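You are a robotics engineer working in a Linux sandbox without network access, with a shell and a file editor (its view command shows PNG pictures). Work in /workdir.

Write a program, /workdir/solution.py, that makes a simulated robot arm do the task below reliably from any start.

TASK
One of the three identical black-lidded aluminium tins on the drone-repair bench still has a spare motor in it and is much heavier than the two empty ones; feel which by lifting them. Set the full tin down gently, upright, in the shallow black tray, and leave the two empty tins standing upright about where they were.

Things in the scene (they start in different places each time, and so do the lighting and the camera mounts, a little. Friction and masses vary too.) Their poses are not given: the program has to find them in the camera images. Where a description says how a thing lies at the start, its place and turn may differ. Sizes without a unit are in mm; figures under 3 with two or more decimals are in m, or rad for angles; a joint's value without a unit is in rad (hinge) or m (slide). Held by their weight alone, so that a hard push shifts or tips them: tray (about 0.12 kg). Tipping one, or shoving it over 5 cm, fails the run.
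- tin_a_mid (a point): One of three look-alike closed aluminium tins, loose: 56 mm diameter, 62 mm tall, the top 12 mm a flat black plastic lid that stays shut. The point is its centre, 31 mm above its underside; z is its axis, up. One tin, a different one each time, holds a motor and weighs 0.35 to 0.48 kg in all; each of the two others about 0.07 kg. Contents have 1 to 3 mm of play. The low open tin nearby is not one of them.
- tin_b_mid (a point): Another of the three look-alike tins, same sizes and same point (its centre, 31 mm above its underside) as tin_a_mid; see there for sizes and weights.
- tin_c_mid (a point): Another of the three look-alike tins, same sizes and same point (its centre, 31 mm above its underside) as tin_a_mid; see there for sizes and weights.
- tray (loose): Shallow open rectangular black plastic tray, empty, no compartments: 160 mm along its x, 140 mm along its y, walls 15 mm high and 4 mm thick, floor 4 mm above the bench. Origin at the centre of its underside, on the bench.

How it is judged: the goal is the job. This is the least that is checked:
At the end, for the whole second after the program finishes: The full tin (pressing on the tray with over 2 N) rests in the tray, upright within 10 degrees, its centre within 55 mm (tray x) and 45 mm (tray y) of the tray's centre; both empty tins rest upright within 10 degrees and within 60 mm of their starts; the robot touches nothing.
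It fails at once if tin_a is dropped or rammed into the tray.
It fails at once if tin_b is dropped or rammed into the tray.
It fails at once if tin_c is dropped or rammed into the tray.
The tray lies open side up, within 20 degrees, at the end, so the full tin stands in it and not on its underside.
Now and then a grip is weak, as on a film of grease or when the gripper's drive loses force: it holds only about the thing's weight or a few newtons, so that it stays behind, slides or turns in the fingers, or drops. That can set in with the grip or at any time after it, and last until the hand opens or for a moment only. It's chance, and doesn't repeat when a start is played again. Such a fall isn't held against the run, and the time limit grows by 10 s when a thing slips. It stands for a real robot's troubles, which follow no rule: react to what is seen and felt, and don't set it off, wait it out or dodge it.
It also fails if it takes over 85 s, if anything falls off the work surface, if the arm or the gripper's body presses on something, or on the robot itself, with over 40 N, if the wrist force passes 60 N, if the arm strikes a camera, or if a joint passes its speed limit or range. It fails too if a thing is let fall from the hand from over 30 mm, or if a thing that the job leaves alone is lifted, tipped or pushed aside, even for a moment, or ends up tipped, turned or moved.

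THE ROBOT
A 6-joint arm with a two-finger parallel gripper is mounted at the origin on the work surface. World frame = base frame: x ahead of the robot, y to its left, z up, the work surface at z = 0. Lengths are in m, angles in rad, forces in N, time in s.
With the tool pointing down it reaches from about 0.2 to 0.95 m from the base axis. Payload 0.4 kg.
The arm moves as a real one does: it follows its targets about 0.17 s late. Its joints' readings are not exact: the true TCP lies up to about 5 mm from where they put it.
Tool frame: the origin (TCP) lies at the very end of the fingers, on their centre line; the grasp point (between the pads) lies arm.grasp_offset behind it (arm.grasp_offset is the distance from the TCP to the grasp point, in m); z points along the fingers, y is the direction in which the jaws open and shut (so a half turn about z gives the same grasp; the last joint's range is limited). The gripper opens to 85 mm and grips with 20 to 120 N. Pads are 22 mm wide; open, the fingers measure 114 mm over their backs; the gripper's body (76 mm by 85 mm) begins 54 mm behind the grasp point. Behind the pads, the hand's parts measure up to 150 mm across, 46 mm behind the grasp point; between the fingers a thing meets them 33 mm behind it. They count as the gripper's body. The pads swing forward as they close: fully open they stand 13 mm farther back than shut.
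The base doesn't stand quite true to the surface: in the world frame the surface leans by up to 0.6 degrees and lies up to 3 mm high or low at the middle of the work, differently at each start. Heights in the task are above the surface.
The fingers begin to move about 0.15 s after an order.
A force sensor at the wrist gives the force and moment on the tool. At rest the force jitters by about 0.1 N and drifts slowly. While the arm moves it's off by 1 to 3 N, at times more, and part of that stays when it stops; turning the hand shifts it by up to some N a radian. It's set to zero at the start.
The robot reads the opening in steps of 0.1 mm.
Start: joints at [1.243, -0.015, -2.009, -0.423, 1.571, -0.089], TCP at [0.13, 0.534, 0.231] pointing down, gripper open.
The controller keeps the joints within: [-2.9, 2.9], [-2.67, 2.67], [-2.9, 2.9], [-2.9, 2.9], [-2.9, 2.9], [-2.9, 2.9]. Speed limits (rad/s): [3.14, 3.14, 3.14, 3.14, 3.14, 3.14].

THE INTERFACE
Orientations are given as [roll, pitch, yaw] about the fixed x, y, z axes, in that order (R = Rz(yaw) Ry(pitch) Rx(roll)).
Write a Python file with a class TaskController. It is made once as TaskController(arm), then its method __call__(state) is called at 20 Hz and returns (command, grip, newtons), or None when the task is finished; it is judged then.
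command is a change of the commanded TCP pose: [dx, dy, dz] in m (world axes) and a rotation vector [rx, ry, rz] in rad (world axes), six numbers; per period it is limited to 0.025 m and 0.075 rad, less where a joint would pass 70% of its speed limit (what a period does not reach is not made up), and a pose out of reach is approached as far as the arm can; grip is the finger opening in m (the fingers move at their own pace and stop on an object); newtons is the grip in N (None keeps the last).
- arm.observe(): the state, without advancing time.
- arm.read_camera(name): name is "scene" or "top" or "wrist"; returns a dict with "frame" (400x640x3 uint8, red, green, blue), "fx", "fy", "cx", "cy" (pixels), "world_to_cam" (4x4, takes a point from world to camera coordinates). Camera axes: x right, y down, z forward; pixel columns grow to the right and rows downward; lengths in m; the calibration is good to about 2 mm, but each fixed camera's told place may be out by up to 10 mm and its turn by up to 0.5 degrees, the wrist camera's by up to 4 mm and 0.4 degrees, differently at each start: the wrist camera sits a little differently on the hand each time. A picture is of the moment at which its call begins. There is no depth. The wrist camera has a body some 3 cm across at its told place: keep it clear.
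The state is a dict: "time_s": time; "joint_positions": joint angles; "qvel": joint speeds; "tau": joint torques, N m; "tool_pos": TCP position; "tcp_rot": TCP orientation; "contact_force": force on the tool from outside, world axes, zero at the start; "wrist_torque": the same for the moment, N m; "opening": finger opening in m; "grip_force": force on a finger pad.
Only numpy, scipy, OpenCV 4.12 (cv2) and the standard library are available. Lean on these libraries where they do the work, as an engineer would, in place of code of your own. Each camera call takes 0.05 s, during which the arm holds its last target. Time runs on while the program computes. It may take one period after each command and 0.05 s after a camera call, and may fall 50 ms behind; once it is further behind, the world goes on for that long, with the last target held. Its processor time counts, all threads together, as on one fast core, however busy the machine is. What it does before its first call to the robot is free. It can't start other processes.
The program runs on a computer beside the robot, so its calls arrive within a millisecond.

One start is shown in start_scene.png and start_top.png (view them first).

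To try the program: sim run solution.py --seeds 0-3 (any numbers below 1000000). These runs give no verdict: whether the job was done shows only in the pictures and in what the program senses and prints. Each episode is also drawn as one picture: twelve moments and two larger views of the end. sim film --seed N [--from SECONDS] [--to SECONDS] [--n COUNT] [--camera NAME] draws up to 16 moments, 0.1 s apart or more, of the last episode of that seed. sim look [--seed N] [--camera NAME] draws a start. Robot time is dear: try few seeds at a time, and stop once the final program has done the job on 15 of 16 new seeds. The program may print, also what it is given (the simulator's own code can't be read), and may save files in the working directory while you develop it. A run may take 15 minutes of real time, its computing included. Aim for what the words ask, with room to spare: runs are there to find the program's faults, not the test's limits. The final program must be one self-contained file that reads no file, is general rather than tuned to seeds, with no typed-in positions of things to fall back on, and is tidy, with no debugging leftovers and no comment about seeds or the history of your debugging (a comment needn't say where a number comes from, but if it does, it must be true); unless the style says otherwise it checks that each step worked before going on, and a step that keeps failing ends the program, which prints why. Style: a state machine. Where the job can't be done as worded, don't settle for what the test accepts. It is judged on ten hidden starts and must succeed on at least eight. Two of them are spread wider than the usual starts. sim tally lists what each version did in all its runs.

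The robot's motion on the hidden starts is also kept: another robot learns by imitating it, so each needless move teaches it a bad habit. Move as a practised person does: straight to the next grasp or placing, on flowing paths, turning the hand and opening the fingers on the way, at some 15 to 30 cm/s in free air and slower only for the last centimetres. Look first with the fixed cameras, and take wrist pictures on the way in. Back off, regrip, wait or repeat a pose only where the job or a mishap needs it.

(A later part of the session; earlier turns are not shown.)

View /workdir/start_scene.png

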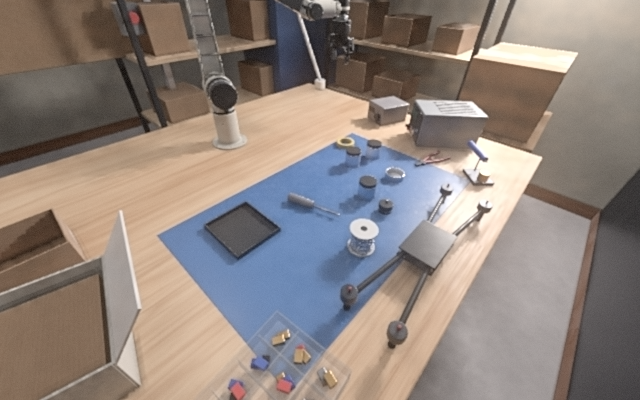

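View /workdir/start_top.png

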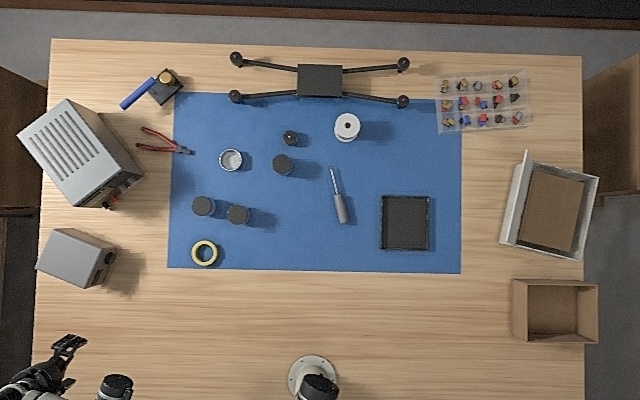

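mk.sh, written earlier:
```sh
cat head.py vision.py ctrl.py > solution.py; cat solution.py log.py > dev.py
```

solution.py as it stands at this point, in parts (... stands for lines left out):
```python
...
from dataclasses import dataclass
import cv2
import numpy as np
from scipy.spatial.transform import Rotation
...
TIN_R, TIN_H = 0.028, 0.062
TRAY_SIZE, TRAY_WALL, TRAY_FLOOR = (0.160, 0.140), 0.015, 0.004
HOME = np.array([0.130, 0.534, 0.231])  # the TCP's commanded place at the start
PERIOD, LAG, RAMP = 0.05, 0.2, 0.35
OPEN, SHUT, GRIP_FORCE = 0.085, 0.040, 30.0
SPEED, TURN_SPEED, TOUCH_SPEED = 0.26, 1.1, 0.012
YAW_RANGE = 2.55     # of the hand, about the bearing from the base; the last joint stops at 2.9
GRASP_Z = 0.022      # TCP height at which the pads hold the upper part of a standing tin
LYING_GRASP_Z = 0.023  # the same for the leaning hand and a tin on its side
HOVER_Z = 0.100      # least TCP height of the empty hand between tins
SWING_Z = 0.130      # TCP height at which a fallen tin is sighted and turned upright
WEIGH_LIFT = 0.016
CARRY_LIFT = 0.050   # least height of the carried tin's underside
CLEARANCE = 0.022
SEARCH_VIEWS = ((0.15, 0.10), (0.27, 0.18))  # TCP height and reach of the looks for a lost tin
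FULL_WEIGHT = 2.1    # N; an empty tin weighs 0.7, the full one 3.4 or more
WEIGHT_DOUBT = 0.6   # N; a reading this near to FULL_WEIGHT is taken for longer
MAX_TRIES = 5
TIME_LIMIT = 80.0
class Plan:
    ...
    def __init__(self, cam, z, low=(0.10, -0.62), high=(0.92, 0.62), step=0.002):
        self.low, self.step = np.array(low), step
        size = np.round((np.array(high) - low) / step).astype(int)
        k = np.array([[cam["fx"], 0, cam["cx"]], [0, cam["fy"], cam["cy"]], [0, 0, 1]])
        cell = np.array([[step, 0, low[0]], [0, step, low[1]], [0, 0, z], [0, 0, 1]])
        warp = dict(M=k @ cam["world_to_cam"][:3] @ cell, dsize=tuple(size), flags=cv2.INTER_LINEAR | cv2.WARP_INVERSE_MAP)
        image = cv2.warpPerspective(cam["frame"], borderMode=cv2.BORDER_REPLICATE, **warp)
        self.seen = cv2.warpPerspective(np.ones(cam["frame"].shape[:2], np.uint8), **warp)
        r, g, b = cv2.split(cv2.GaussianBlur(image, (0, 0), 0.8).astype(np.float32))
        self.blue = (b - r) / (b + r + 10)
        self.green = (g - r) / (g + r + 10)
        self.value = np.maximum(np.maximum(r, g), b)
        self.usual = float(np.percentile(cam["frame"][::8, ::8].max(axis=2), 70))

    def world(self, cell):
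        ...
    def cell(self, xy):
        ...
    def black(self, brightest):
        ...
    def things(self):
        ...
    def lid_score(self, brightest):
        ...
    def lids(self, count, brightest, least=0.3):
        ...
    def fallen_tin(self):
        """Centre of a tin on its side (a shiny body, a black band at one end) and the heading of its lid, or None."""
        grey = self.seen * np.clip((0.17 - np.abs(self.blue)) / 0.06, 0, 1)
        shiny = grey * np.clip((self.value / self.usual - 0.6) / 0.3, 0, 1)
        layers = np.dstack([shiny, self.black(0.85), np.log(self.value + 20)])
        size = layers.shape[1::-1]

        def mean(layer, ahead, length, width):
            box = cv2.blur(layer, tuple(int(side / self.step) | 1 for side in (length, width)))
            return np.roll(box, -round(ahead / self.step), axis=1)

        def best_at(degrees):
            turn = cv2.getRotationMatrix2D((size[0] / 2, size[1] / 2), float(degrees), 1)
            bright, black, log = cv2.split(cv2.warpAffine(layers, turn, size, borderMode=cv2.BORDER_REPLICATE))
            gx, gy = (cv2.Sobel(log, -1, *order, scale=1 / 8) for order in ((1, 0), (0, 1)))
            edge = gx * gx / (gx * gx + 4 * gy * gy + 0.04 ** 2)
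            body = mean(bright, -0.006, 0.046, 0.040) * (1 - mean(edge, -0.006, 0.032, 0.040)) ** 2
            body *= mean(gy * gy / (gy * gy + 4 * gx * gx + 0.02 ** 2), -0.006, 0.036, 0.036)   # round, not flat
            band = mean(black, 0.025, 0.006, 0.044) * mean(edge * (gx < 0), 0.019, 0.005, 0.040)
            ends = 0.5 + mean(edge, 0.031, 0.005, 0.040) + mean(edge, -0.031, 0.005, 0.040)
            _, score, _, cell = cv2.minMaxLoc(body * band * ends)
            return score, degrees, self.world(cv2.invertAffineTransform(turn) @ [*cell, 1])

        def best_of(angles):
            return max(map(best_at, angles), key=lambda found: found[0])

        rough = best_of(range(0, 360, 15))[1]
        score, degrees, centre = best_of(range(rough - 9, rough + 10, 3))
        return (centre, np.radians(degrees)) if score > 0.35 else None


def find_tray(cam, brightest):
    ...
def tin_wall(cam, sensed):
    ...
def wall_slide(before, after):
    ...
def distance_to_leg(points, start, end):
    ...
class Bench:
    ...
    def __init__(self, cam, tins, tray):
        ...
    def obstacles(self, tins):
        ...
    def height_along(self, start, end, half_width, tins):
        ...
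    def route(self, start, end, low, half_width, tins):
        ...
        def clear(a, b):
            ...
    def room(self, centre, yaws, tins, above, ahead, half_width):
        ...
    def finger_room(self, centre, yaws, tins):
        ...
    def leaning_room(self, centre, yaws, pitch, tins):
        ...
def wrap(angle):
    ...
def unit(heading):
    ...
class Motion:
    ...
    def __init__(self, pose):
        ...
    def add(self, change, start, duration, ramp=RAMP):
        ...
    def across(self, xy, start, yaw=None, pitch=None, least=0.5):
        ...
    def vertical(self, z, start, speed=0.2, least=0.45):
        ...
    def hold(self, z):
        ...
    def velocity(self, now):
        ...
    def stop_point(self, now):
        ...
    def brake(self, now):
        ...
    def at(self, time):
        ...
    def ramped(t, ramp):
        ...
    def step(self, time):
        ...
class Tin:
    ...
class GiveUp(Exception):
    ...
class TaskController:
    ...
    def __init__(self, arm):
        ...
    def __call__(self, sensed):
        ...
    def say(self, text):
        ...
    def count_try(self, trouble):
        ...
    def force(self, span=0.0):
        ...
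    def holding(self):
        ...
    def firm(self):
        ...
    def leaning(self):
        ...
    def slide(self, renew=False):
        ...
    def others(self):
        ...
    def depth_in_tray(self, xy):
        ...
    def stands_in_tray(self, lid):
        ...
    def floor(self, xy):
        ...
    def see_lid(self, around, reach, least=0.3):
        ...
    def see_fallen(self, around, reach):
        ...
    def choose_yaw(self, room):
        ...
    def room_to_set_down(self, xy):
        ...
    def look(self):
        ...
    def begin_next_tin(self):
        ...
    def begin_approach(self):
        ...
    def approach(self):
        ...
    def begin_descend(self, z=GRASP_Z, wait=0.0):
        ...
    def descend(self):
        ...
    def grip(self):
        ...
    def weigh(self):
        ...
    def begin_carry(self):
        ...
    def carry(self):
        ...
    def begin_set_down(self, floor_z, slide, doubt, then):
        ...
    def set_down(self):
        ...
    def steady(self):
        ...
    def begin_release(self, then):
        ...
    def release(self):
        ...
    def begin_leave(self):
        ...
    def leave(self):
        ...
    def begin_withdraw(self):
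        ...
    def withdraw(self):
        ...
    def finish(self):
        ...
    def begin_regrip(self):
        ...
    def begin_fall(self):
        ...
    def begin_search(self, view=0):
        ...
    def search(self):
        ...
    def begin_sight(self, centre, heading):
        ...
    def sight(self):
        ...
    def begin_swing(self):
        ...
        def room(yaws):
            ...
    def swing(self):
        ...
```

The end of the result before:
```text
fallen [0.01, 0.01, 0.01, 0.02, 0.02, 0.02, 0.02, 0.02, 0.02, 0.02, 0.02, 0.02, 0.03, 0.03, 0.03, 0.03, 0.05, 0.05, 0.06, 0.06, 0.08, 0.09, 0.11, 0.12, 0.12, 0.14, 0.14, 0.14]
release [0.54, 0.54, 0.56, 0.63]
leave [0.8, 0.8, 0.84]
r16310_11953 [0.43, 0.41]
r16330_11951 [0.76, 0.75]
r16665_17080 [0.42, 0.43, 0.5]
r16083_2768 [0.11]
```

```bash
cd /workdir; sed -i 's/if score > 0.35 else None/if score > 0.25 else None/' vision.py; sh mk.sh; mk(){ (cat dev.py; echo "KIND,WHERE,DELAY='$2','$3',$4"; cat inj.py) > $1.py; }
mk ia drop carry 1.1; sim run ia.py --seeds 14,18,5,11 | grep -v drawn; sed -n '1,40p' solution.py; awk 'length>120{print FILENAME": "FNR": "length}' solution.py; sed -n '/^# -* motion/,$p' solution.py | head -330
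```

```text
seed 14: ran (20.55 s)
  peaks (forces smoothed over 0.04 s; joint_speed as a share of its limit): {'wrist_N': 5.31, 'joint_speed': 0.63}
  printed:
    4.0 s: the tin at [0.52 0.3 ] weighs 3.9 N
    5.8 s: the tin fell from the fingers
    7.2 s: the tin lies on its side
    19.1 s: the full tin stands in the tray
    r16785_19807
seed 18: ran (15.35 s)
  peaks (forces smoothed over 0.04 s; joint_speed as a share of its limit): {'wrist_N': 5.87, 'joint_speed': 0.37}
  printed:
    4.1 s: the tin at [0.43 0.2 ] weighs 4.6 N
    5.8 s: the tin fell from the fingers
    10.2 s: the tin at [ 0.43 -0.07] weighs 4.2 N
    13.9 s: the full tin stands in the tray
    r16776_19804
seed 5: ran (20.55 s)
  peaks (forces smoothed over 0.04 s; joint_speed as a share of its limit): {'wrist_N': 5.42, 'joint_speed': 0.63}
  printed:
    4.5 s: the tin at [0.47 0.1 ] weighs 3.3 N
    6.2 s: the tin fell from the fingers
    7.6 s: the tin lies on its side
    19.1 s: the full tin stands in the tray
    r16786_19811
seed 11: ran (15.2 s)
  peaks (forces smoothed over 0.04 s; joint_speed as a share of its limit): {'wrist_N': 5.42, 'joint_speed': 0.26}
  printed:
    3.5 s: the tin at [0.34 0.3 ] weighs 4.2 N
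    5.0 s: the grip is weak, setting the tin down
    5.2 s: the tin fell from the fingers
    9.1 s: the tin at [0.35 0.1 ] weighs 3.5 N
    13.8 s: the full tin stands in the tray
    r16778_19806
4 run
"""Find the full tin by lifting the tins in turn, and stand it in the tray.

The top camera finds tins, tray and clutter; the wrist camera corrects the aim on the way in
and watches the tin in the fingers; the wrist's force sensor weighs it and feels it land.
"""
from dataclasses import dataclass

import cv2
import numpy as np
from scipy.spatial.transform import Rotation

cv2.setNumThreads(1)

TIN_R, TIN_H = 0.028, 0.062
TRAY_SIZE, TRAY_WALL, TRAY_FLOOR = (0.160, 0.140), 0.015, 0.004

HOME = np.array([0.130, 0.534, 0.231])  # the TCP's commanded place at the start
PERIOD, LAG, RAMP = 0.05, 0.2, 0.35
OPEN, SHUT, GRIP_FORCE = 0.085, 0.040, 30.0
SPEED, TURN_SPEED, TOUCH_SPEED = 0.26, 1.1, 0.012
YAW_RANGE = 2.55     # of the hand, about the bearing from the base; the last joint stops at 2.9

GRASP_Z = 0.022      # TCP height at which the pads hold the upper part of a standing tin
LYING_GRASP_Z = 0.023  # the same for the leaning hand and a tin on its side
HOVER_Z = 0.100      # least TCP height of the empty hand between tins
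SWING_Z = 0.130      # TCP height at which a fallen tin is sighted and turned upright
WEIGH_LIFT = 0.016
CARRY_LIFT = 0.050   # least height of the carried tin's underside
CLEARANCE = 0.022
SEARCH_VIEWS = ((0.15, 0.10), (0.27, 0.18))  # TCP height and reach of the looks for a lost tin

FULL_WEIGHT = 2.1    # N; an empty tin weighs 0.7, the full one 3.4 or more
WEIGHT_DOUBT = 0.6   # N; a reading this near to FULL_WEIGHT is taken for longer
MAX_TRIES = 5
TIME_LIMIT = 80.0


# ---------------------------------------------------------------- vision

class Plan:
solution.py: 48: 123
# ---------------------------------------------------------------- motion

def wrap(angle):
    return (angle + np.pi) % (2 * np.pi) - np.pi


def unit(heading):
    return np.array([np.cos(heading), np.sin(heading)])


class Motion:
    """The commanded (x, y, z, yaw, pitch) as a sum of smooth strokes, which may overlap.

    At zero pitch the hand points down; a positive pitch leans its body towards the yaw's heading.
    """

    def __init__(self, pose):
        self.pose = np.array(pose, float)
        self.goal = self.pose.copy()
        self.strokes = []

    def add(self, change, start, duration, ramp=RAMP):
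        """Add a stroke and return the time at which it ends."""
        self.strokes.append((np.array(change, float), start, duration, min(ramp, duration / 2)))
        self.goal = self.goal + change
        return start + duration

    def across(self, xy, start, yaw=None, pitch=None, least=0.5):
        change = np.r_[xy - self.goal[:2], 0,
                       0 if yaw is None else yaw - self.goal[3], 0 if pitch is None else pitch - self.goal[4]]
        cruise = max(np.linalg.norm(change[:2]) / SPEED, np.linalg.norm(change[3:]) / TURN_SPEED)
        return self.add(change, start, max(cruise + RAMP, least))

    def vertical(self, z, start, speed=0.2, least=0.45):
        change = z - self.goal[2]
        return self.add([0, 0, change, 0, 0], start, max(abs(change) / speed + 0.3, least), 0.3)

    def hold(self, z):
        """Drop all strokes and put the commanded height at `z` at once."""
        self.strokes, self.goal = [], self.pose.copy()
        self.goal[2] = z

    def velocity(self, now):
        return (self.at(now) - self.at(now - PERIOD)) / PERIOD

    def stop_point(self, now):
        return self.pose + self.velocity(now) * RAMP / 2

    def brake(self, now):
        """Come smoothly to a stop: all strokes give way to the second half of one."""
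        stroke = (self.velocity(now) * RAMP, now - RAMP, 2 * RAMP, RAMP)
        self.goal, self.strokes = self.stop_point(now), [stroke]

    def at(self, time):
        pose = self.goal.copy()
        for change, start, duration, ramp in self.strokes:
            t = np.clip(time - start, 0, duration)
            done = self.ramped(t, ramp) - self.ramped(t - (duration - ramp), ramp)
            pose -= change * (1 - done / (duration - ramp))
        return pose

    @staticmethod
    def ramped(t, ramp):
        """Distance covered by a speed that rises from 0 to 1 along half a cosine wave."""
        if t >= ramp:
            return t - ramp / 2
        return 0.0 if t <= 0 else (t - ramp / np.pi * np.sin(np.pi * t / ramp)) / 2

    def step(self, time):
        """The command that leads to the pose due at `time`."""
        change = self.at(time) - self.pose
        change[:3] *= min(1, 0.0249 / (np.linalg.norm(change[:3]) + 1e-9))
        change[3:] *= min(1, 0.074 / (np.linalg.norm(change[3:]) + 1e-9))
        before = Rotation.from_euler("ZY", self.pose[3:])
        self.pose += change
        return np.r_[change[:3], (Rotation.from_euler("ZY", self.pose[3:]) * before.inv()).as_rotvec()]


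# ---------------------------------------------------------------- task

@dataclass(eq=False)
class Tin:
    xy: np.ndarray          # in the top camera's coordinates
    weight: float = None    # as felt, None until weighed
    tries: int = 0


class GiveUp(Exception):
    """A step has failed for good."""


class TaskController:
    """State machine. Each `begin_x` sets a step going and returns the state that watches over it.

    look > approach > descend > grip > weigh > set_down > release > leave > approach ...  (empty tin)
                                       weigh > carry > set_down > release > withdraw      (full tin)
    A tin that slides is set down and gripped anew; one that falls is searched for, and if it
    lies on its side: sight > descend > grip > swing > set_down.
    """

    def __init__(self, arm):
        self.arm = arm
        self.state = self.look
        self.now = 0.0              # counts periods, so that taking a picture causes no jump in a stroke
        self.motion = None
        self.opening = OPEN
        self.forces = []            # vertical force in each period
        self.shift = np.zeros(2)    # from the top camera's coordinates to the arm's
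        self.looks = 0
        self.rounds = 1

    def __call__(self, sensed):
        self.now += PERIOD
        self.sensed, self.tcp = sensed, np.asarray(sensed["tool_pos"])
        self.forces.append(sensed["contact_force"][2])
        if self.motion is None:
            self.motion = Motion([*HOME, sensed["tcp_rot"][2], 0.0])
        try:
            if sensed["time_s"] > TIME_LIMIT:
                raise GiveUp("out of time")
            self.state = self.state()
        except GiveUp as reason:
            self.say(f"giving up: {reason}")
            return None
        if self.state is None:
            return None
        return self.motion.step(self.now + PERIOD), self.opening, GRIP_FORCE

    # ---- sensing and bookkeeping

    def say(self, text):
        print(f"{self.sensed['time_s']:.1f} s: {text}")

    def count_try(self, trouble):
        self.say(trouble)
        self.tin.tries += 1
        if self.tin.tries >= MAX_TRIES:
            raise GiveUp(f"{MAX_TRIES} mishaps with the same tin")

    def force(self, span=0.0):
        """Median vertical force over the last `span` seconds."""
        return float(np.median(self.forces[-1 - round(span / PERIOD):]))

    def holding(self):
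        return abs(self.sensed["opening"] - 2 * TIN_R) < 0.007

    def firm(self):
        return self.sensed["grip_force"] > 0.6 * GRIP_FORCE

    def leaning(self):
        return abs(self.motion.goal[4]) > 0.1

    def slide(self, renew=False):
        """How far the tin has slid down in the fingers since the reference picture, which `renew` replaces."""
        wall = tin_wall(self.arm.read_camera("wrist"), self.sensed)
        slide = wall_slide(self.wall, wall)
        if renew:
            self.wall = wall
        return slide

    def others(self):
        return [tin.xy for tin in self.tins if tin is not self.tin]

    def depth_in_tray(self, xy):
        """How far a point (top camera's coordinates) lies inside the tray's outline; negative outside."""
        return cv2.pointPolygonTest(self.tray.astype(np.float32), tuple(map(float, xy)), True)

    def stands_in_tray(self, lid):
        return lid is not None and self.depth_in_tray(lid - self.shift) > TIN_R + 0.010

    def floor(self, xy):
        """Height of the bench or of the tray's floor under a point (arm's coordinates)."""
        return TRAY_FLOOR if self.depth_in_tray(xy - self.shift) > 0 else 0.0

    def see_lid(self, around, reach, least=0.3):
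        """The place (arm's coordinates) of this tin's lid in a new wrist picture, or None."""
        size = reach + 0.035
        plan = Plan(self.arm.read_camera("wrist"), self.floor(around) + TIN_H,
                    around - size, around + size, max(0.001, size / 110))
        for lid in plan.lids(3, 1.1, least):
            if all(np.linalg.norm(lid - self.shift - other) > 0.04 for other in self.others()):
                return lid
        return None

    def see_fallen(self, around, reach):
        """Centre (arm's coordinates) and heading of a tin on its side in a new wrist picture, or None."""
        size = reach + 0.05
        return Plan(self.arm.read_camera("wrist"), self.floor(around) + 1.5 * TIN_R,
                    around - size, around + size).fallen_tin()

    # ---- planning

    def choose_yaw(self, room):
        """The least turn of the hand that leaves it `room(yaws)`, within the last joint's range."""
        yaws = self.motion.goal[3] + np.radians(np.arange(-270, 271, 5))
        for x, y in (self.tin.xy, self.tray.mean(axis=0)):
            yaws = yaws[np.abs(yaws - np.arctan2(y, x)) < YAW_RANGE]
        return yaws[np.argmax(np.minimum(room(yaws), 0.02) - 0.004 * np.abs(yaws - self.motion.goal[3]))]

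    def room_to_set_down(self, xy):
        """Whether the tin could be stood on the bench and gripped anew here (top camera's coordinates)."""
        return (self.depth_in_tray(xy) < -0.05
                and self.bench.height_along(xy, xy, 0.045, self.others()) == 0
                and self.bench.finger_room(xy, self.motion.goal[3:4], self.others())[0] > 0.012)

    # ---- states: finding and taking a tin

    def look(self):
        cam = self.arm.read_camera("top")
        brightest = 0.85 + 0.05 * self.looks    # each further look allows for more glare
        lids, self.tray = Plan(cam, TIN_H).lids(3, brightest), find_tray(cam, brightest)
        if len(lids) < 3 or self.tray is None:
            self.looks += 1
            if self.looks >= 8:
                raise GiveUp(f"the top camera shows {len(lids)} tins and {'no' if self.tray is None else 'the'} tray")
            return self.look
        self.tins = [Tin(lid) for lid in lids]
        self.bench = Bench(cam, lids, self.tray)
        return self.begin_next_tin()

    def begin_next_tin(self):
        if all(tin.weight is not None for tin in self.tins):
            if self.rounds >= 2:
                raise GiveUp("no tin feels heavy")
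            self.rounds += 1
            for tin in self.tins:
                tin.weight = None
        here = self.motion.goal[:2] - self.shift
        self.tin = min((tin for tin in self.tins if tin.weight is None),
                       key=lambda tin: np.linalg.norm(tin.xy - here))
        return self.begin_approach()

    def begin_approach(self):
        move, start = self.motion, self.now
        tallest = self.bench.height_along(move.goal[:2] - self.shift, self.tin.xy, 0.085, self.others())
        hover = max(HOVER_Z, tallest + CLEARANCE)
        if hover > move.goal[2] + 0.001:
            start = move.vertical(hover, self.now) - 0.35
        yaw = self.choose_yaw(lambda yaws: self.bench.finger_room(self.tin.xy, yaws, self.others()))
        self.until = move.across(self.tin.xy + self.shift, start, yaw)
        if hover < move.goal[2]:
            move.vertical(hover, self.now, least=self.until + 0.2 - self.now)
        return self.approach

    def approach(self):
        """Fly to the tin and aim with the wrist camera as the hand comes in."""
        if self.now < self.until - 0.15:
            return self.approach
        lid = self.see_lid(self.motion.goal[:2], 0.04)
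        if lid is None:
            if self.now < self.until + 0.4:
                return self.approach
            self.count_try("the tin is not where it was expected")
            return self.begin_search()
        if self.tin.tries == 0:
            self.shift = lid - self.tin.xy
        self.tin.xy = lid - self.shift
        aside = np.linalg.norm(lid - self.motion.goal[:2])
        self.motion.across(lid, self.now, least=0.4)
        return self.begin_descend(wait=max(aside - 0.02, 0) / 0.1)

    def begin_descend(self, z=GRASP_Z, wait=0.0):
        self.until = self.motion.vertical(z, self.now + wait, speed=0.15)
        self.level = self.force(0.3)
        return self.descend

    def descend(self):
        if self.force() - self.level > 8:
            self.motion.hold(self.tcp[2] + 0.01)
            self.count_try("the fingers met something on the way down")
            return self.begin_search()
        if self.now < self.until:
            return self.descend
        self.opening, self.until = SHUT, self.now + 1.5
        self.unloaded = self.force(0.2)
        return self.grip

    def grip(self):
        """Close the fingers; until they touch, the force sensor shows its level without a load."""
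        if self.sensed["opening"] > 0.070:
            self.unloaded = self.force(0.2)
        closing = self.sensed["opening"] > SHUT + 0.005 and self.now < self.until
        if closing and not (self.holding() and self.firm()):
            return self.grip
        if not self.holding():
            self.count_try("the fingers did not close on the tin")
            return self.begin_search()
        if self.leaning():
            return self.begin_swing()
        self.wall = tin_wall(self.arm.read_camera("wrist"), self.sensed)
        self.until = self.motion.vertical(GRASP_Z + WEIGH_LIFT, self.now + PERIOD, least=0.35) + 2.0
        self.lifted_at = None
        return self.weigh

    def weigh(self):
        """Feel the lifted tin's weight, for longer if in doubt, and see that it has come along."""
        if self.lifted_at is None:
            if self.tcp[2] > GRASP_Z + 0.006:
                self.lifted_at = self.now
            elif self.now > self.until:
                raise GiveUp("the hand does not rise")
            return self.weigh
        held_for = self.now - self.lifted_at
        weight = self.unloaded - self.force(min(held_for, 0.5))
        if held_for < (0.8 if abs(weight - FULL_WEIGHT) < WEIGHT_DOUBT else 0.24):
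            return self.weigh
        if not self.holding():
            return self.begin_fall()
        full, slide = weight > FULL_WEIGHT, self.slide(renew=True)
        if full and self.firm() and self.tin.weight is not None:
            slide = 0.0     # the known weight hangs in the hand; after a fall a neighbour may hide the tin's wall
        if slide > 0.005 or (full and not self.firm()):
            self.count_try(f"the grip is weak, the tin has slid {slide * 1000:.0f} mm")
            if slide > WEIGH_LIFT - 0.004:
                return self.begin_release(self.begin_regrip)
            return self.begin_set_down(GRASP_Z, slide, 0.003, self.begin_regrip)
        self.tin.weight = weight
        self.say(f"the tin at {np.round(self.tin.xy + self.shift, 2)} weighs {weight:.1f} N")
        if full:
            return self.begin_carry()
        return self.begin_set_down(GRASP_Z, slide, 0.003, self.begin_leave)

    # ---- states: carrying and putting down

    def begin_carry(self):
        move, others = self.motion, self.others()
        route = self.bench.route(self.tin.xy, self.tray.mean(axis=0), CARRY_LIFT - 0.015, 0.062, others)
        tallest = max(self.bench.height_along(a, b, 0.052, others) for a, b in zip([self.tin.xy] + route, route))
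        self.carry_z = GRASP_Z + max(CARRY_LIFT, tallest + CLEARANCE)
        risen = move.vertical(self.carry_z, self.now)
```

```bash
cd /workdir; python3 - <<'E'
def rep(a,b):
    global s
    assert a in s,a
    s=s.replace(a,b)
s=open('head.py').read()
s=s[:s.index("HOME =")]+'''HOME = np.array([0.130, 0.534, 0.231])  # the TCP's commanded place at the start
PERIOD, LAG, RAMP = 0.05, 0.2, 0.35     # s: control period, the arm's delay, time to reach full speed
OPEN, SHUT, GRIP_FORCE = 0.085, 0.040, 30.0
SPEED, TOUCH_SPEED = 0.26, 0.012        # m/s
TURN_SPEED, LEAN_SPEED = 1.1, 0.75      # rad/s
YAW_RANGE = 2.55        # of the hand, about the bearing from the base; the last joint stops at 2.9

GRASP_Z = 0.022         # TCP height at which the pads hold the upper part of a standing tin
LYING_GRASP_Z = 0.023   # TCP height at which the leaning hand holds a tin on its side
HOVER_Z = 0.100         # least TCP height of the empty hand between tins
SWING_Z = 0.130         # TCP height at which a fallen tin is sighted and turned upright
WEIGH_LIFT = 0.016      # how far a tin is lifted to weigh it
CARRY_LIFT = 0.050      # least height of the carried tin's underside
CLEARANCE = 0.022       # over the things passed on the way
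SEARCH_VIEWS = ((0.15, 0.10), (0.27, 0.18))     # TCP height and reach of each look for a lost tin

FULL_WEIGHT = 2.1       # N; an empty tin weighs 0.7, the full one 3.4 or more
WEIGHT_DOUBT = 0.6      # N; a reading this near to FULL_WEIGHT is taken for longer
MAX_TRIES = 5
TIME_LIMIT = 80.0
'''
open('head.py','w').write(s)
s=open('vision.py').read()
rep('dsize=tuple(size), flags=','dsize=tuple(size),\n                    flags=')
open('vision.py','w').write(s)
s=open('ctrl.py').read()
rep("        cruise = max(np.linalg.norm(change[:2]) / SPEED, np.linalg.norm(change[3:]) / TURN_SPEED)","        cruise = max(np.linalg.norm(change[:2]) / SPEED, np.linalg.norm(change[3:] / (TURN_SPEED, LEAN_SPEED)))")
rep("        self.lifted_at = None\n","        self.gripped_z, self.lifted_at = self.tcp[2], None\n")
rep("self.tcp[2] > GRASP_Z + 0.006","self.tcp[2] > self.gripped_z + 0.005")
open('ctrl.py','w').write(s)
E
sh mk.sh; sim run solution.py --seeds 200-215
```

```text
seed 200: ran (14.4 s)
  peaks (forces smoothed over 0.04 s; joint_speed as a share of its limit): {'wrist_N': 5.74, 'joint_speed': 0.18}
  printed:
    4.5 s: the tin at [0.52 0.13] weighs 0.8 N
    8.8 s: the tin at [0.55 0.  ] weighs 4.5 N
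    13.1 s: the full tin stands in the tray
seed 201: ran (13.75 s)
  peaks (forces smoothed over 0.04 s; joint_speed as a share of its limit): {'wrist_N': 7.02, 'joint_speed': 0.18}
  printed:
    4.2 s: the tin at [0.47 0.17] weighs 0.5 N
    8.7 s: the tin at [0.55 0.05] weighs 3.8 N
    12.4 s: the full tin stands in the tray
seed 202: ran (18.25 s)
  peaks (forces smoothed over 0.04 s; joint_speed as a share of its limit): {'wrist_N': 4.98, 'joint_speed': 0.2}
  printed:
    3.8 s: the tin at [0.39 0.25] weighs 0.3 N
    8.4 s: the tin at [0.54 0.17] weighs 0.6 N
    12.9 s: the tin at [0.51 0.  ] weighs 3.9 N
    16.9 s: the full tin stands in the tray
seed 203: ran (14.65 s)
  peaks (forces smoothed over 0.04 s; joint_speed as a share of its limit): {'wrist_N': 5.19, 'joint_speed': 0.17}
  printed:
    4.2 s: the tin at [0.5  0.22] weighs 0.4 N
    8.6 s: the tin at [0.47 0.08] weighs 3.4 N
    13.3 s: the full tin stands in the tray
seed 204: ran (10.8 s)
  peaks (forces smoothed over 0.04 s; joint_speed as a share of its limit): {'wrist_N': 6.5, 'joint_speed': 0.17}
  printed:
    4.5 s: the tin at [0.52 0.17] weighs 3.6 N
    9.4 s: the full tin stands in the tray
seed 205: ran (14.6 s)
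  peaks (forces smoothed over 0.04 s; joint_speed as a share of its limit): {'wrist_N': 5.51, 'joint_speed': 0.17}
  printed:
    4.6 s: the tin at [0.58 0.15] weighs 0.7 N
    8.8 s: the tin at [0.55 0.07] weighs 3.7 N
    13.2 s: the full tin stands in the tray
seed 206: ran (13.75 s)
  peaks (forces smoothed over 0.04 s; joint_speed as a share of its limit): {'wrist_N': 4.77, 'joint_speed': 0.18}
  printed:
    4.0 s: the tin at [0.49 0.27] weighs 0.4 N
    8.6 s: the tin at [0.48 0.09] weighs 3.9 N
    12.4 s: the full tin stands in the tray
seed 207: ran (14.05 s)
  peaks (forces smoothed over 0.04 s; joint_speed as a share of its limit): {'wrist_N': 9.66, 'joint_speed': 0.18}
  printed:
    4.2 s: the tin at [0.47 0.17] weighs 0.7 N
    8.8 s: the tin at [0.64 0.08] weighs 3.7 N
    12.7 s: the full tin stands in the tray
seed 208: ran (13.6 s)
  peaks (forces smoothed over 0.04 s; joint_speed as a share of its limit): {'wrist_N': 9.35, 'joint_speed': 0.22}
  printed:
    4.2 s: the tin at [0.4  0.13] weighs 0.4 N
    8.6 s: the tin at [0.48 0.04] weighs 4.7 N
    12.2 s: the full tin stands in the tray
seed 209: ran (19.0 s)
  peaks (forces smoothed over 0.04 s; joint_speed as a share of its limit): {'wrist_N': 5.46, 'joint_speed': 0.23}
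  printed:
    4.3 s: the tin at [0.55 0.23] weighs 0.3 N
    8.8 s: the tin at [0.5  0.08] weighs 0.4 N
    13.4 s: the tin at [0.68 0.07] weighs 3.4 N
    17.6 s: the full tin stands in the tray
seed 210: ran (14.65 s)
  peaks (forces smoothed over 0.04 s; joint_speed as a share of its limit): {'wrist_N': 4.84, 'joint_speed': 0.16}
  printed:
    4.1 s: the tin at [0.5  0.32] weighs 0.6 N
    8.8 s: the tin at [0.5  0.12] weighs 3.3 N
    13.3 s: the full tin stands in the tray
seed 211: ran (16.1 s)
  peaks (forces smoothed over 0.04 s; joint_speed as a share of its limit): {'wrist_N': 5.22, 'joint_speed': 0.2}
  printed:
    4.5 s: the tin at [0.48 0.11] weighs 0.2 N
    9.4 s: the tin at [0.59 0.15] weighs 4.1 N
    14.8 s: the full tin stands in the tray
seed 212: ran (14.25 s)
  peaks (forces smoothed over 0.04 s; joint_speed as a share of its limit): {'wrist_N': 7.75, 'joint_speed': 0.22}
  printed:
    4.2 s: the tin at [0.44 0.13] weighs 0.3 N
    8.8 s: the tin at [0.54 0.02] weighs 3.6 N
    12.9 s: the full tin stands in the tray
seed 213: ran (14.26 s, 0.06 s of it while the program computed)
  peaks (forces smoothed over 0.04 s; joint_speed as a share of its limit): {'wrist_N': 5.78, 'joint_speed': 0.29}
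  printed:
    3.8 s: the tin at [0.46 0.32] weighs 0.9 N
    8.2 s: the tin at [0.5 0.2] weighs 4.5 N
    12.9 s: the full tin stands in the tray
seed 214: ran (14.85 s)
  peaks (forces smoothed over 0.04 s; joint_speed as a share of its limit): {'wrist_N': 6.82, 'joint_speed': 0.19}
  printed:
    4.3 s: the tin at [0.48 0.12] weighs 0.4 N
    9.0 s: the tin at [0.61 0.  ] weighs 4.6 N
    13.5 s: the full tin stands in the tray
seed 215: ran (14.35 s)
  peaks (forces smoothed over 0.04 s; joint_speed as a share of its limit): {'wrist_N': 8.31, 'joint_speed': 0.27}
  printed:
    4.6 s: the tin at [0.47 0.04] weighs 0.6 N
    9.1 s: the tin at [0.62 0.  ] weighs 3.1 N
    13.0 s: the full tin stands in the tray
seed 200 drawn, picture: /workdir/pics/film_66_200.png
seed 201 drawn, picture: /workdir/pics/film_66_201.png
seed 202 drawn, picture: /workdir/pics/film_66_202.png
seed 203 drawn, picture: /workdir/pics/film_66_203.png
seed 204 drawn, picture: /workdir/pics/film_66_204.png
seed 205 drawn, picture: /workdir/pics/film_66_205.png
seed 206 drawn, picture: /workdir/pics/film_66_206.png
seed 207 drawn, picture: /workdir/pics/film_66_207.png
seed 208 drawn, picture: /workdir/pics/film_66_208.png
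seed 209 drawn, picture: /workdir/pics/film_66_209.png
seed 210 drawn, picture: /workdir/pics/film_66_210.png
seed 211 drawn, picture: /workdir/pics/film_66_211.png
seed 212 drawn, picture: /workdir/pics/film_66_212.png
seed 213 drawn, picture: /workdir/pics/film_66_213.png
seed 214 drawn, picture: /workdir/pics/film_66_214.png
seed 215 drawn, picture: /workdir/pics/film_66_215.png
16 run
```

```bash
cd /workdir; python3 - <<'E'
import cv2,numpy as np
T=[]
for s in range(200,216):
    im=cv2.imread(f'pics/film_66_{s}.png')
    t=np.hstack([cv2.resize(im[675:,:600],(280,210),interpolation=cv2.INTER_AREA),im[780:1020,700:1090][15:225,:360]]);cv2.putText(t,str(s),(3,18),0,.6,(0,0,255),2);T.append(t)
T+=[T[0]*0]*2
cv2.imwrite('m.png',np.vstack([np.hstack(T[i:i+3]) for i in range(0,18,3)]))
E
sim tally; grep -n -i "seed\|debug\|DBG\|pickle\|open(" solution.py; python3 -m pyflakes solution.py 2>&1 | head -3
```

View /workdir/m.png

```text
versions 1-1: 12 runs
version 2, probe2.py: 2 runs, on seeds 1,3; peak wrist force 10 N, highest fall 0 mm, largest shift of a thing to be left alone 4 mm
version 3, dev.py: 4 runs, on seeds 0-3; peak wrist force 13 N, highest fall 1 mm, largest shift of a thing to be left alone 496 mm
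version 4, dev.py: 16 runs, on seeds 4-19; peak wrist force 9 N, highest fall 1 mm, largest shift of a thing to be left alone 674 mm
version 5, ia.py: 3 runs, on seeds 2,11,14; peak wrist force 6 N, highest fall 49 mm, largest shift of a thing to be left alone 674 mm
version 6, ib.py: 1 runs, on seeds 11; peak wrist force 7 N, highest fall 1 mm, largest shift of a thing to be left alone 674 mm
version 7, ic.py: 1 runs, on seeds 2; peak wrist force 6 N, highest fall 35 mm, largest shift of a thing to be left alone 366 mm
version 8, id.py: 1 runs, on seeds 5; peak wrist force 7 N, highest fall 0 mm, largest shift of a thing to be left alone 453 mm
version 9, ia.py: 3 runs, on seeds 4,13-14; peak wrist force 6 N, highest fall 29 mm, largest shift of a thing to be left alone 338 mm
version 10, ib.py: 1 runs, on seeds 11; peak wrist force 6 N, highest fall 1 mm, largest shift of a thing to be left alone 673 mm
version 11, ia.py: 2 runs, on seeds 4,14; peak wrist force 5 N, highest fall 29 mm, largest shift of a thing to be left alone 619 mm
version 12, ia.py: 4 runs, on seeds 5,11,14,18; peak wrist force 6 N, highest fall 29 mm, largest shift of a thing to be left alone 674 mm
version 13, solution.py as it stands: 16 runs, on seeds 200-215; peak wrist force 10 N, highest fall 1 mm, largest shift of a thing to be left alone 432 mm
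```

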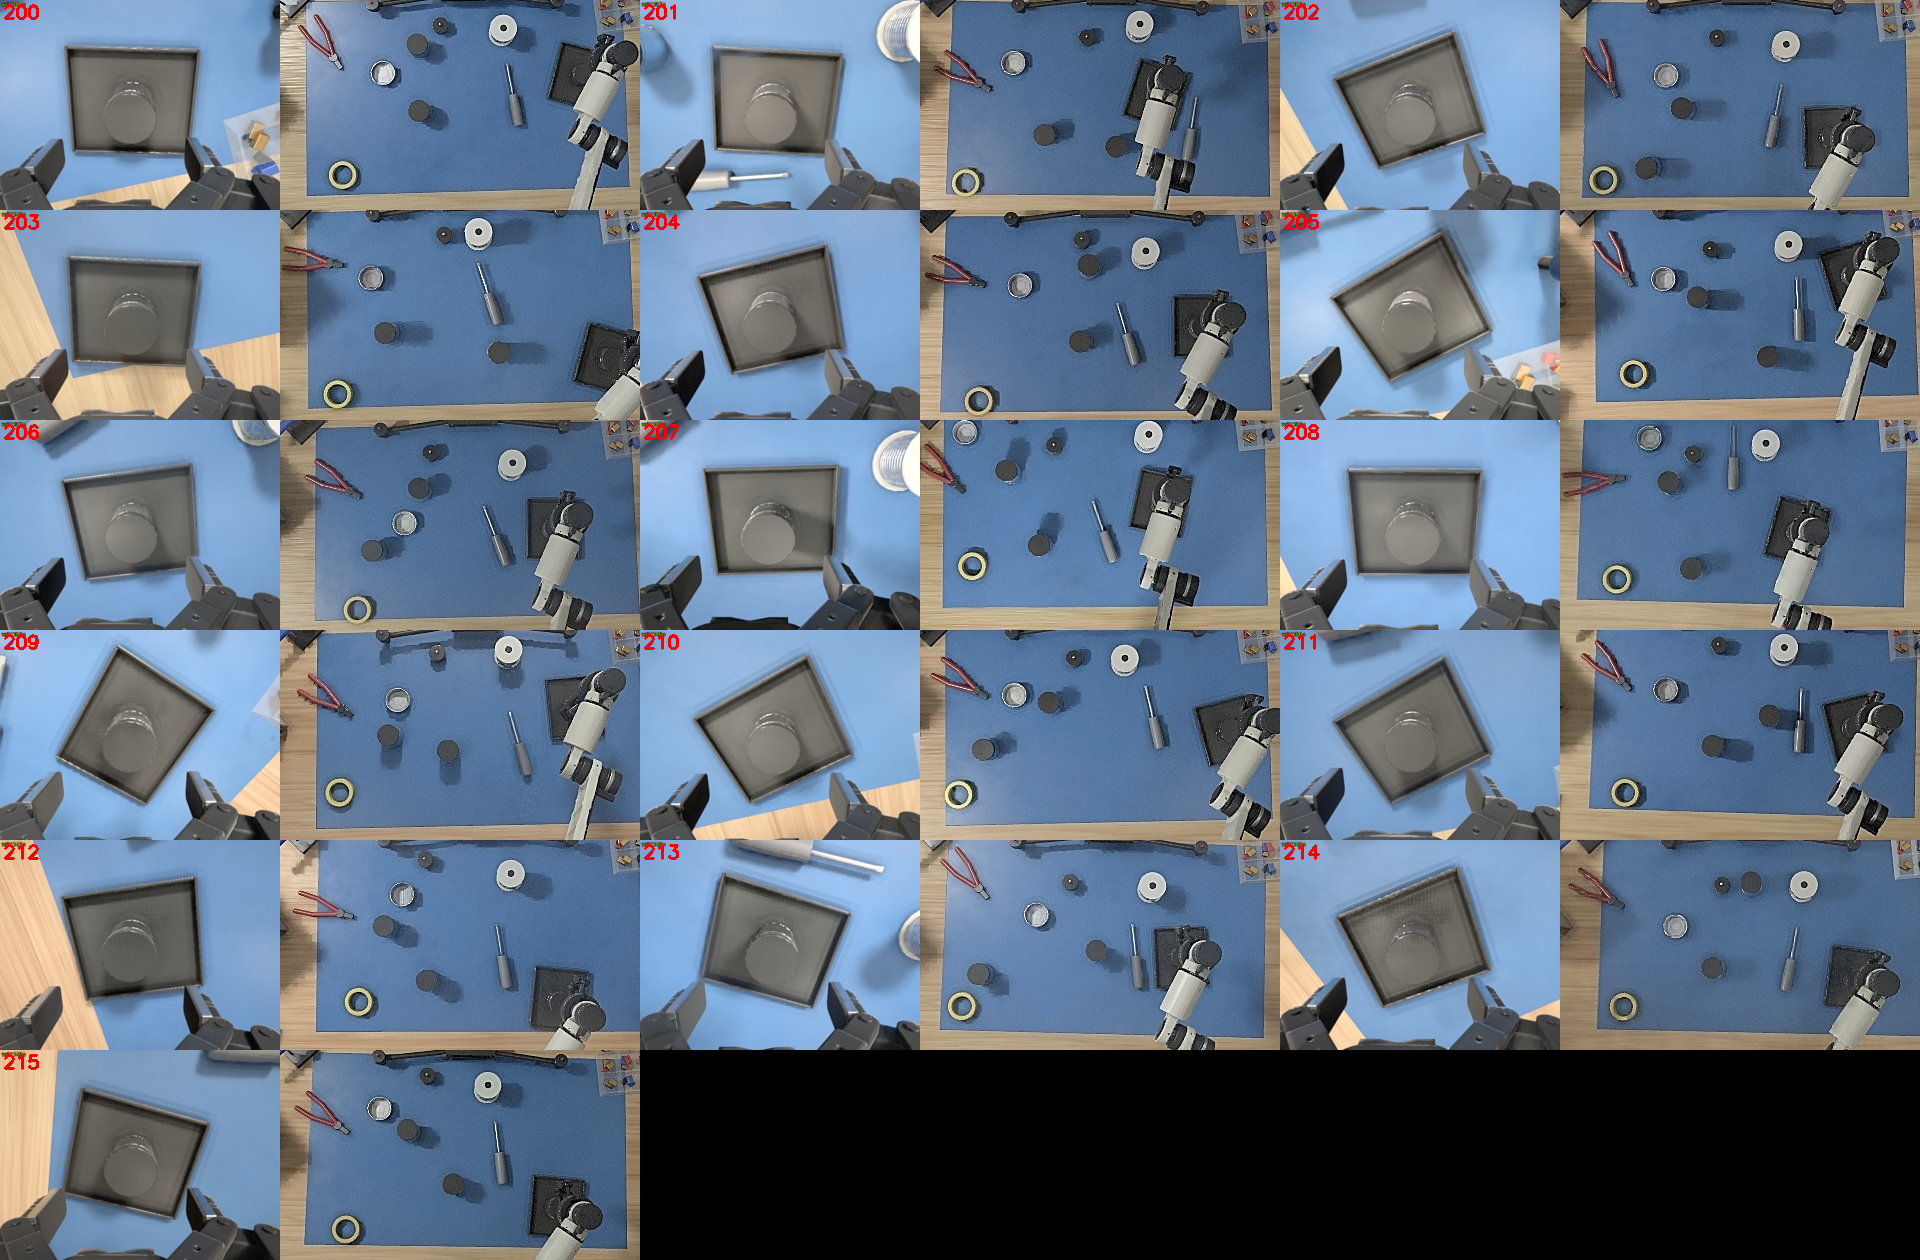

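```bash
cd /workdir; for s in $(seq 200 215); do f=$(sim film --seed $s --camera top --n 2 | awk '{print $2}'); cp $f looks/ends_$s.png; done; python3 - <<'E'
import cv2,numpy as np
T=[]
for s in range(200,216):
    im=cv2.imread(f'/workdir/looks/ends_{s}.png');h,w=im.shape[:2]
    n=2 if im[:,w//2:].std()>5 else 4
    a,b=im[:,:w//n],im[:,w//n:2*(w//n)]
    d=np.clip(cv2.absdiff(cv2.GaussianBlur(a,(0,0),.8),cv2.GaussianBlur(b,(0,0),.8)).astype(int)*5+a//5,0,255).astype(np.uint8)
    T.append(cv2.resize(d,(480,360)))
print(im.shape,n)
cv2.imwrite('/workdir/m.png',np.vstack([np.hstack(T[i:i+4]) for i in range(0,16,4)]))
E
```

View /workdir/m.png

```text
(450, 1200, 3) 2
```

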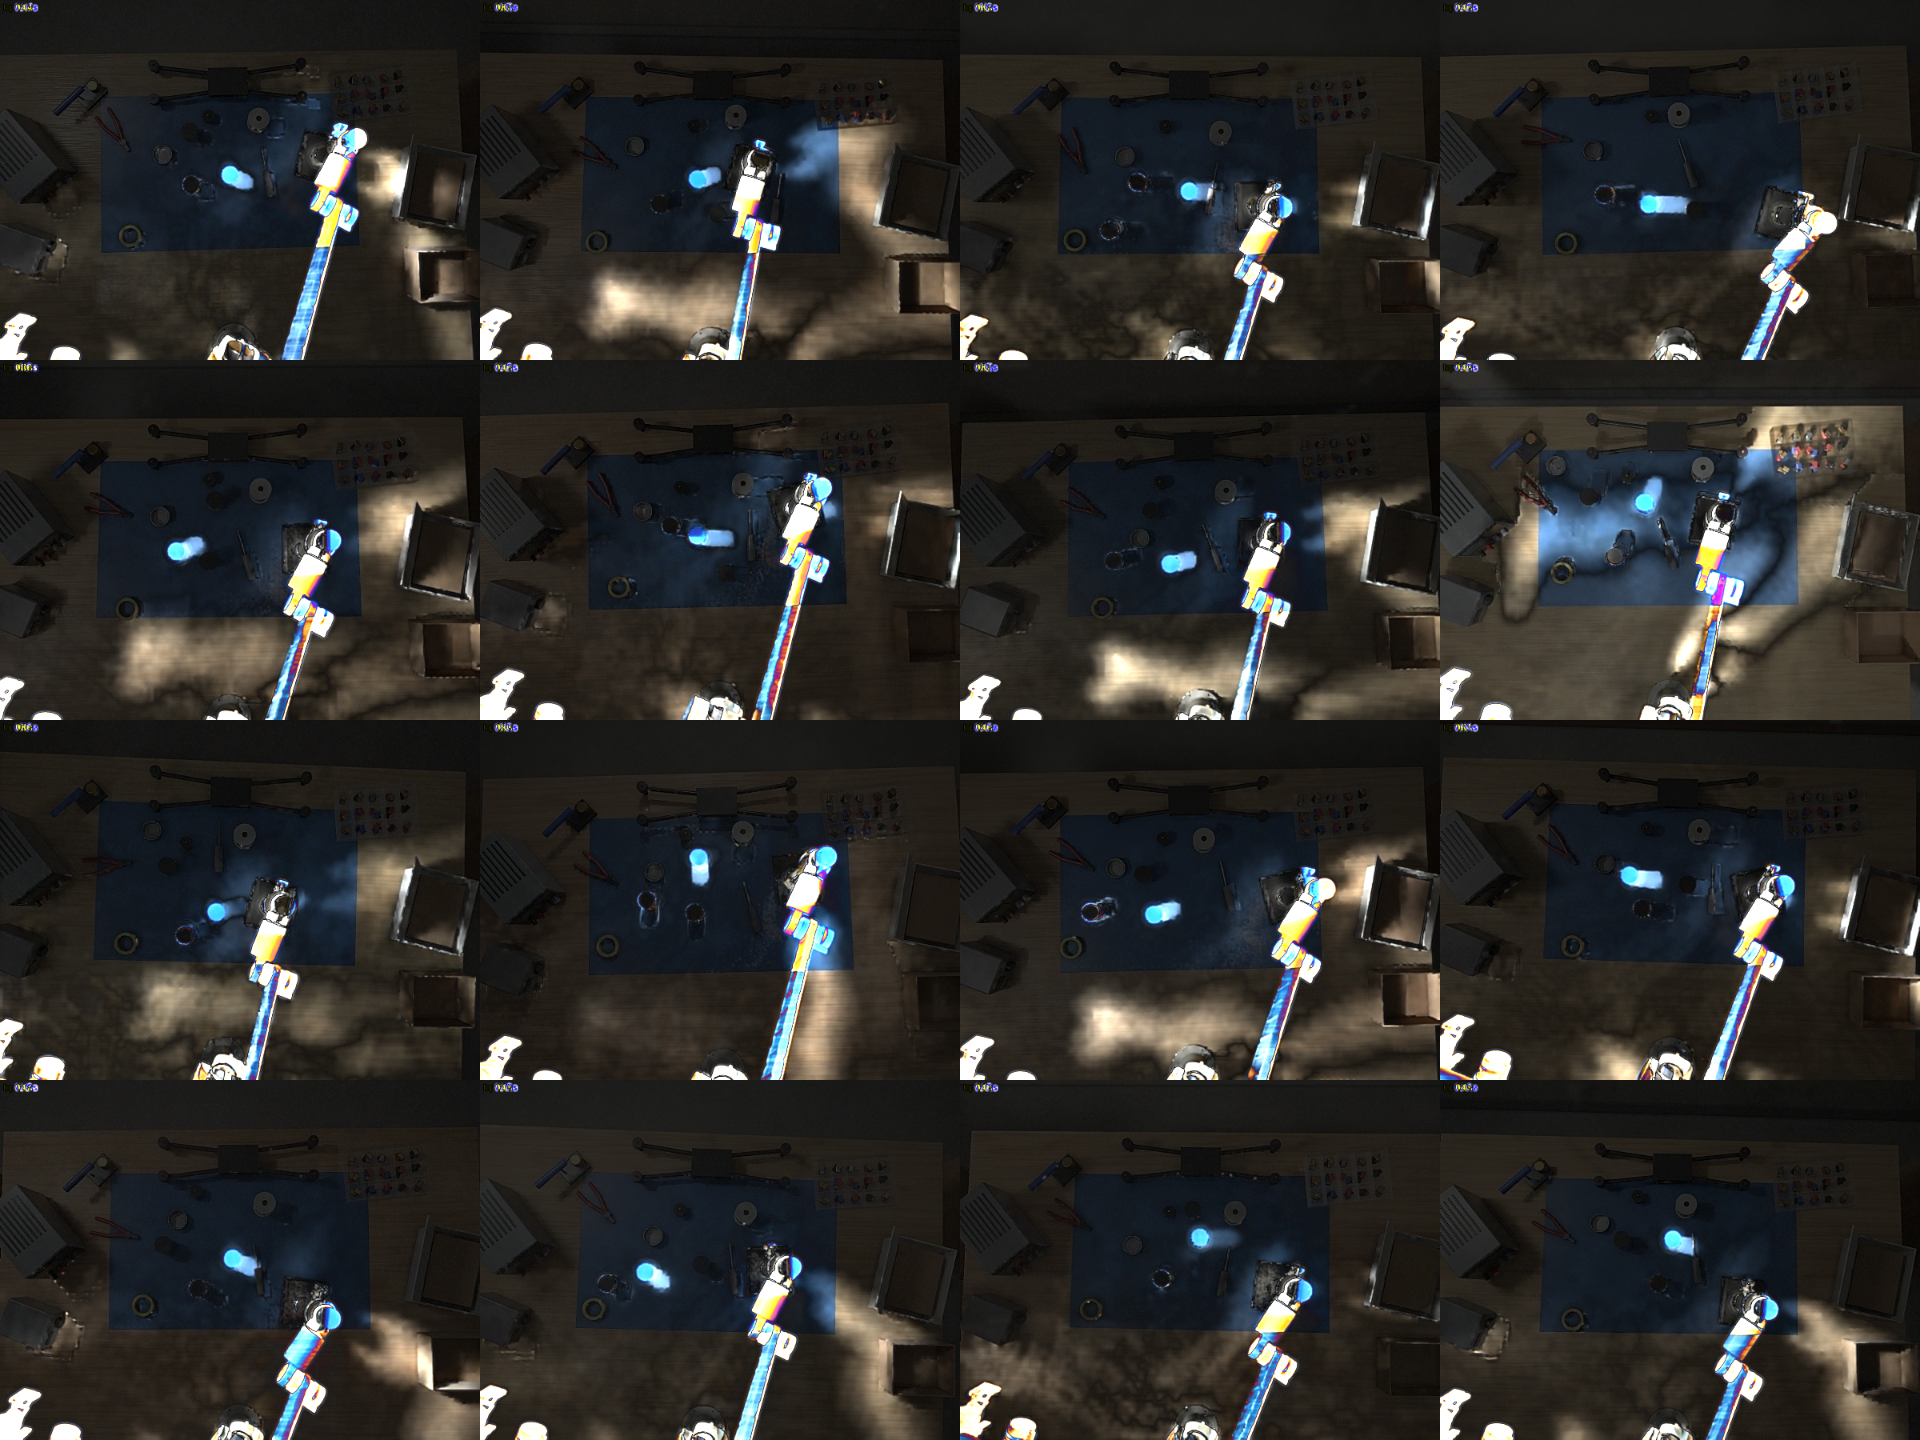

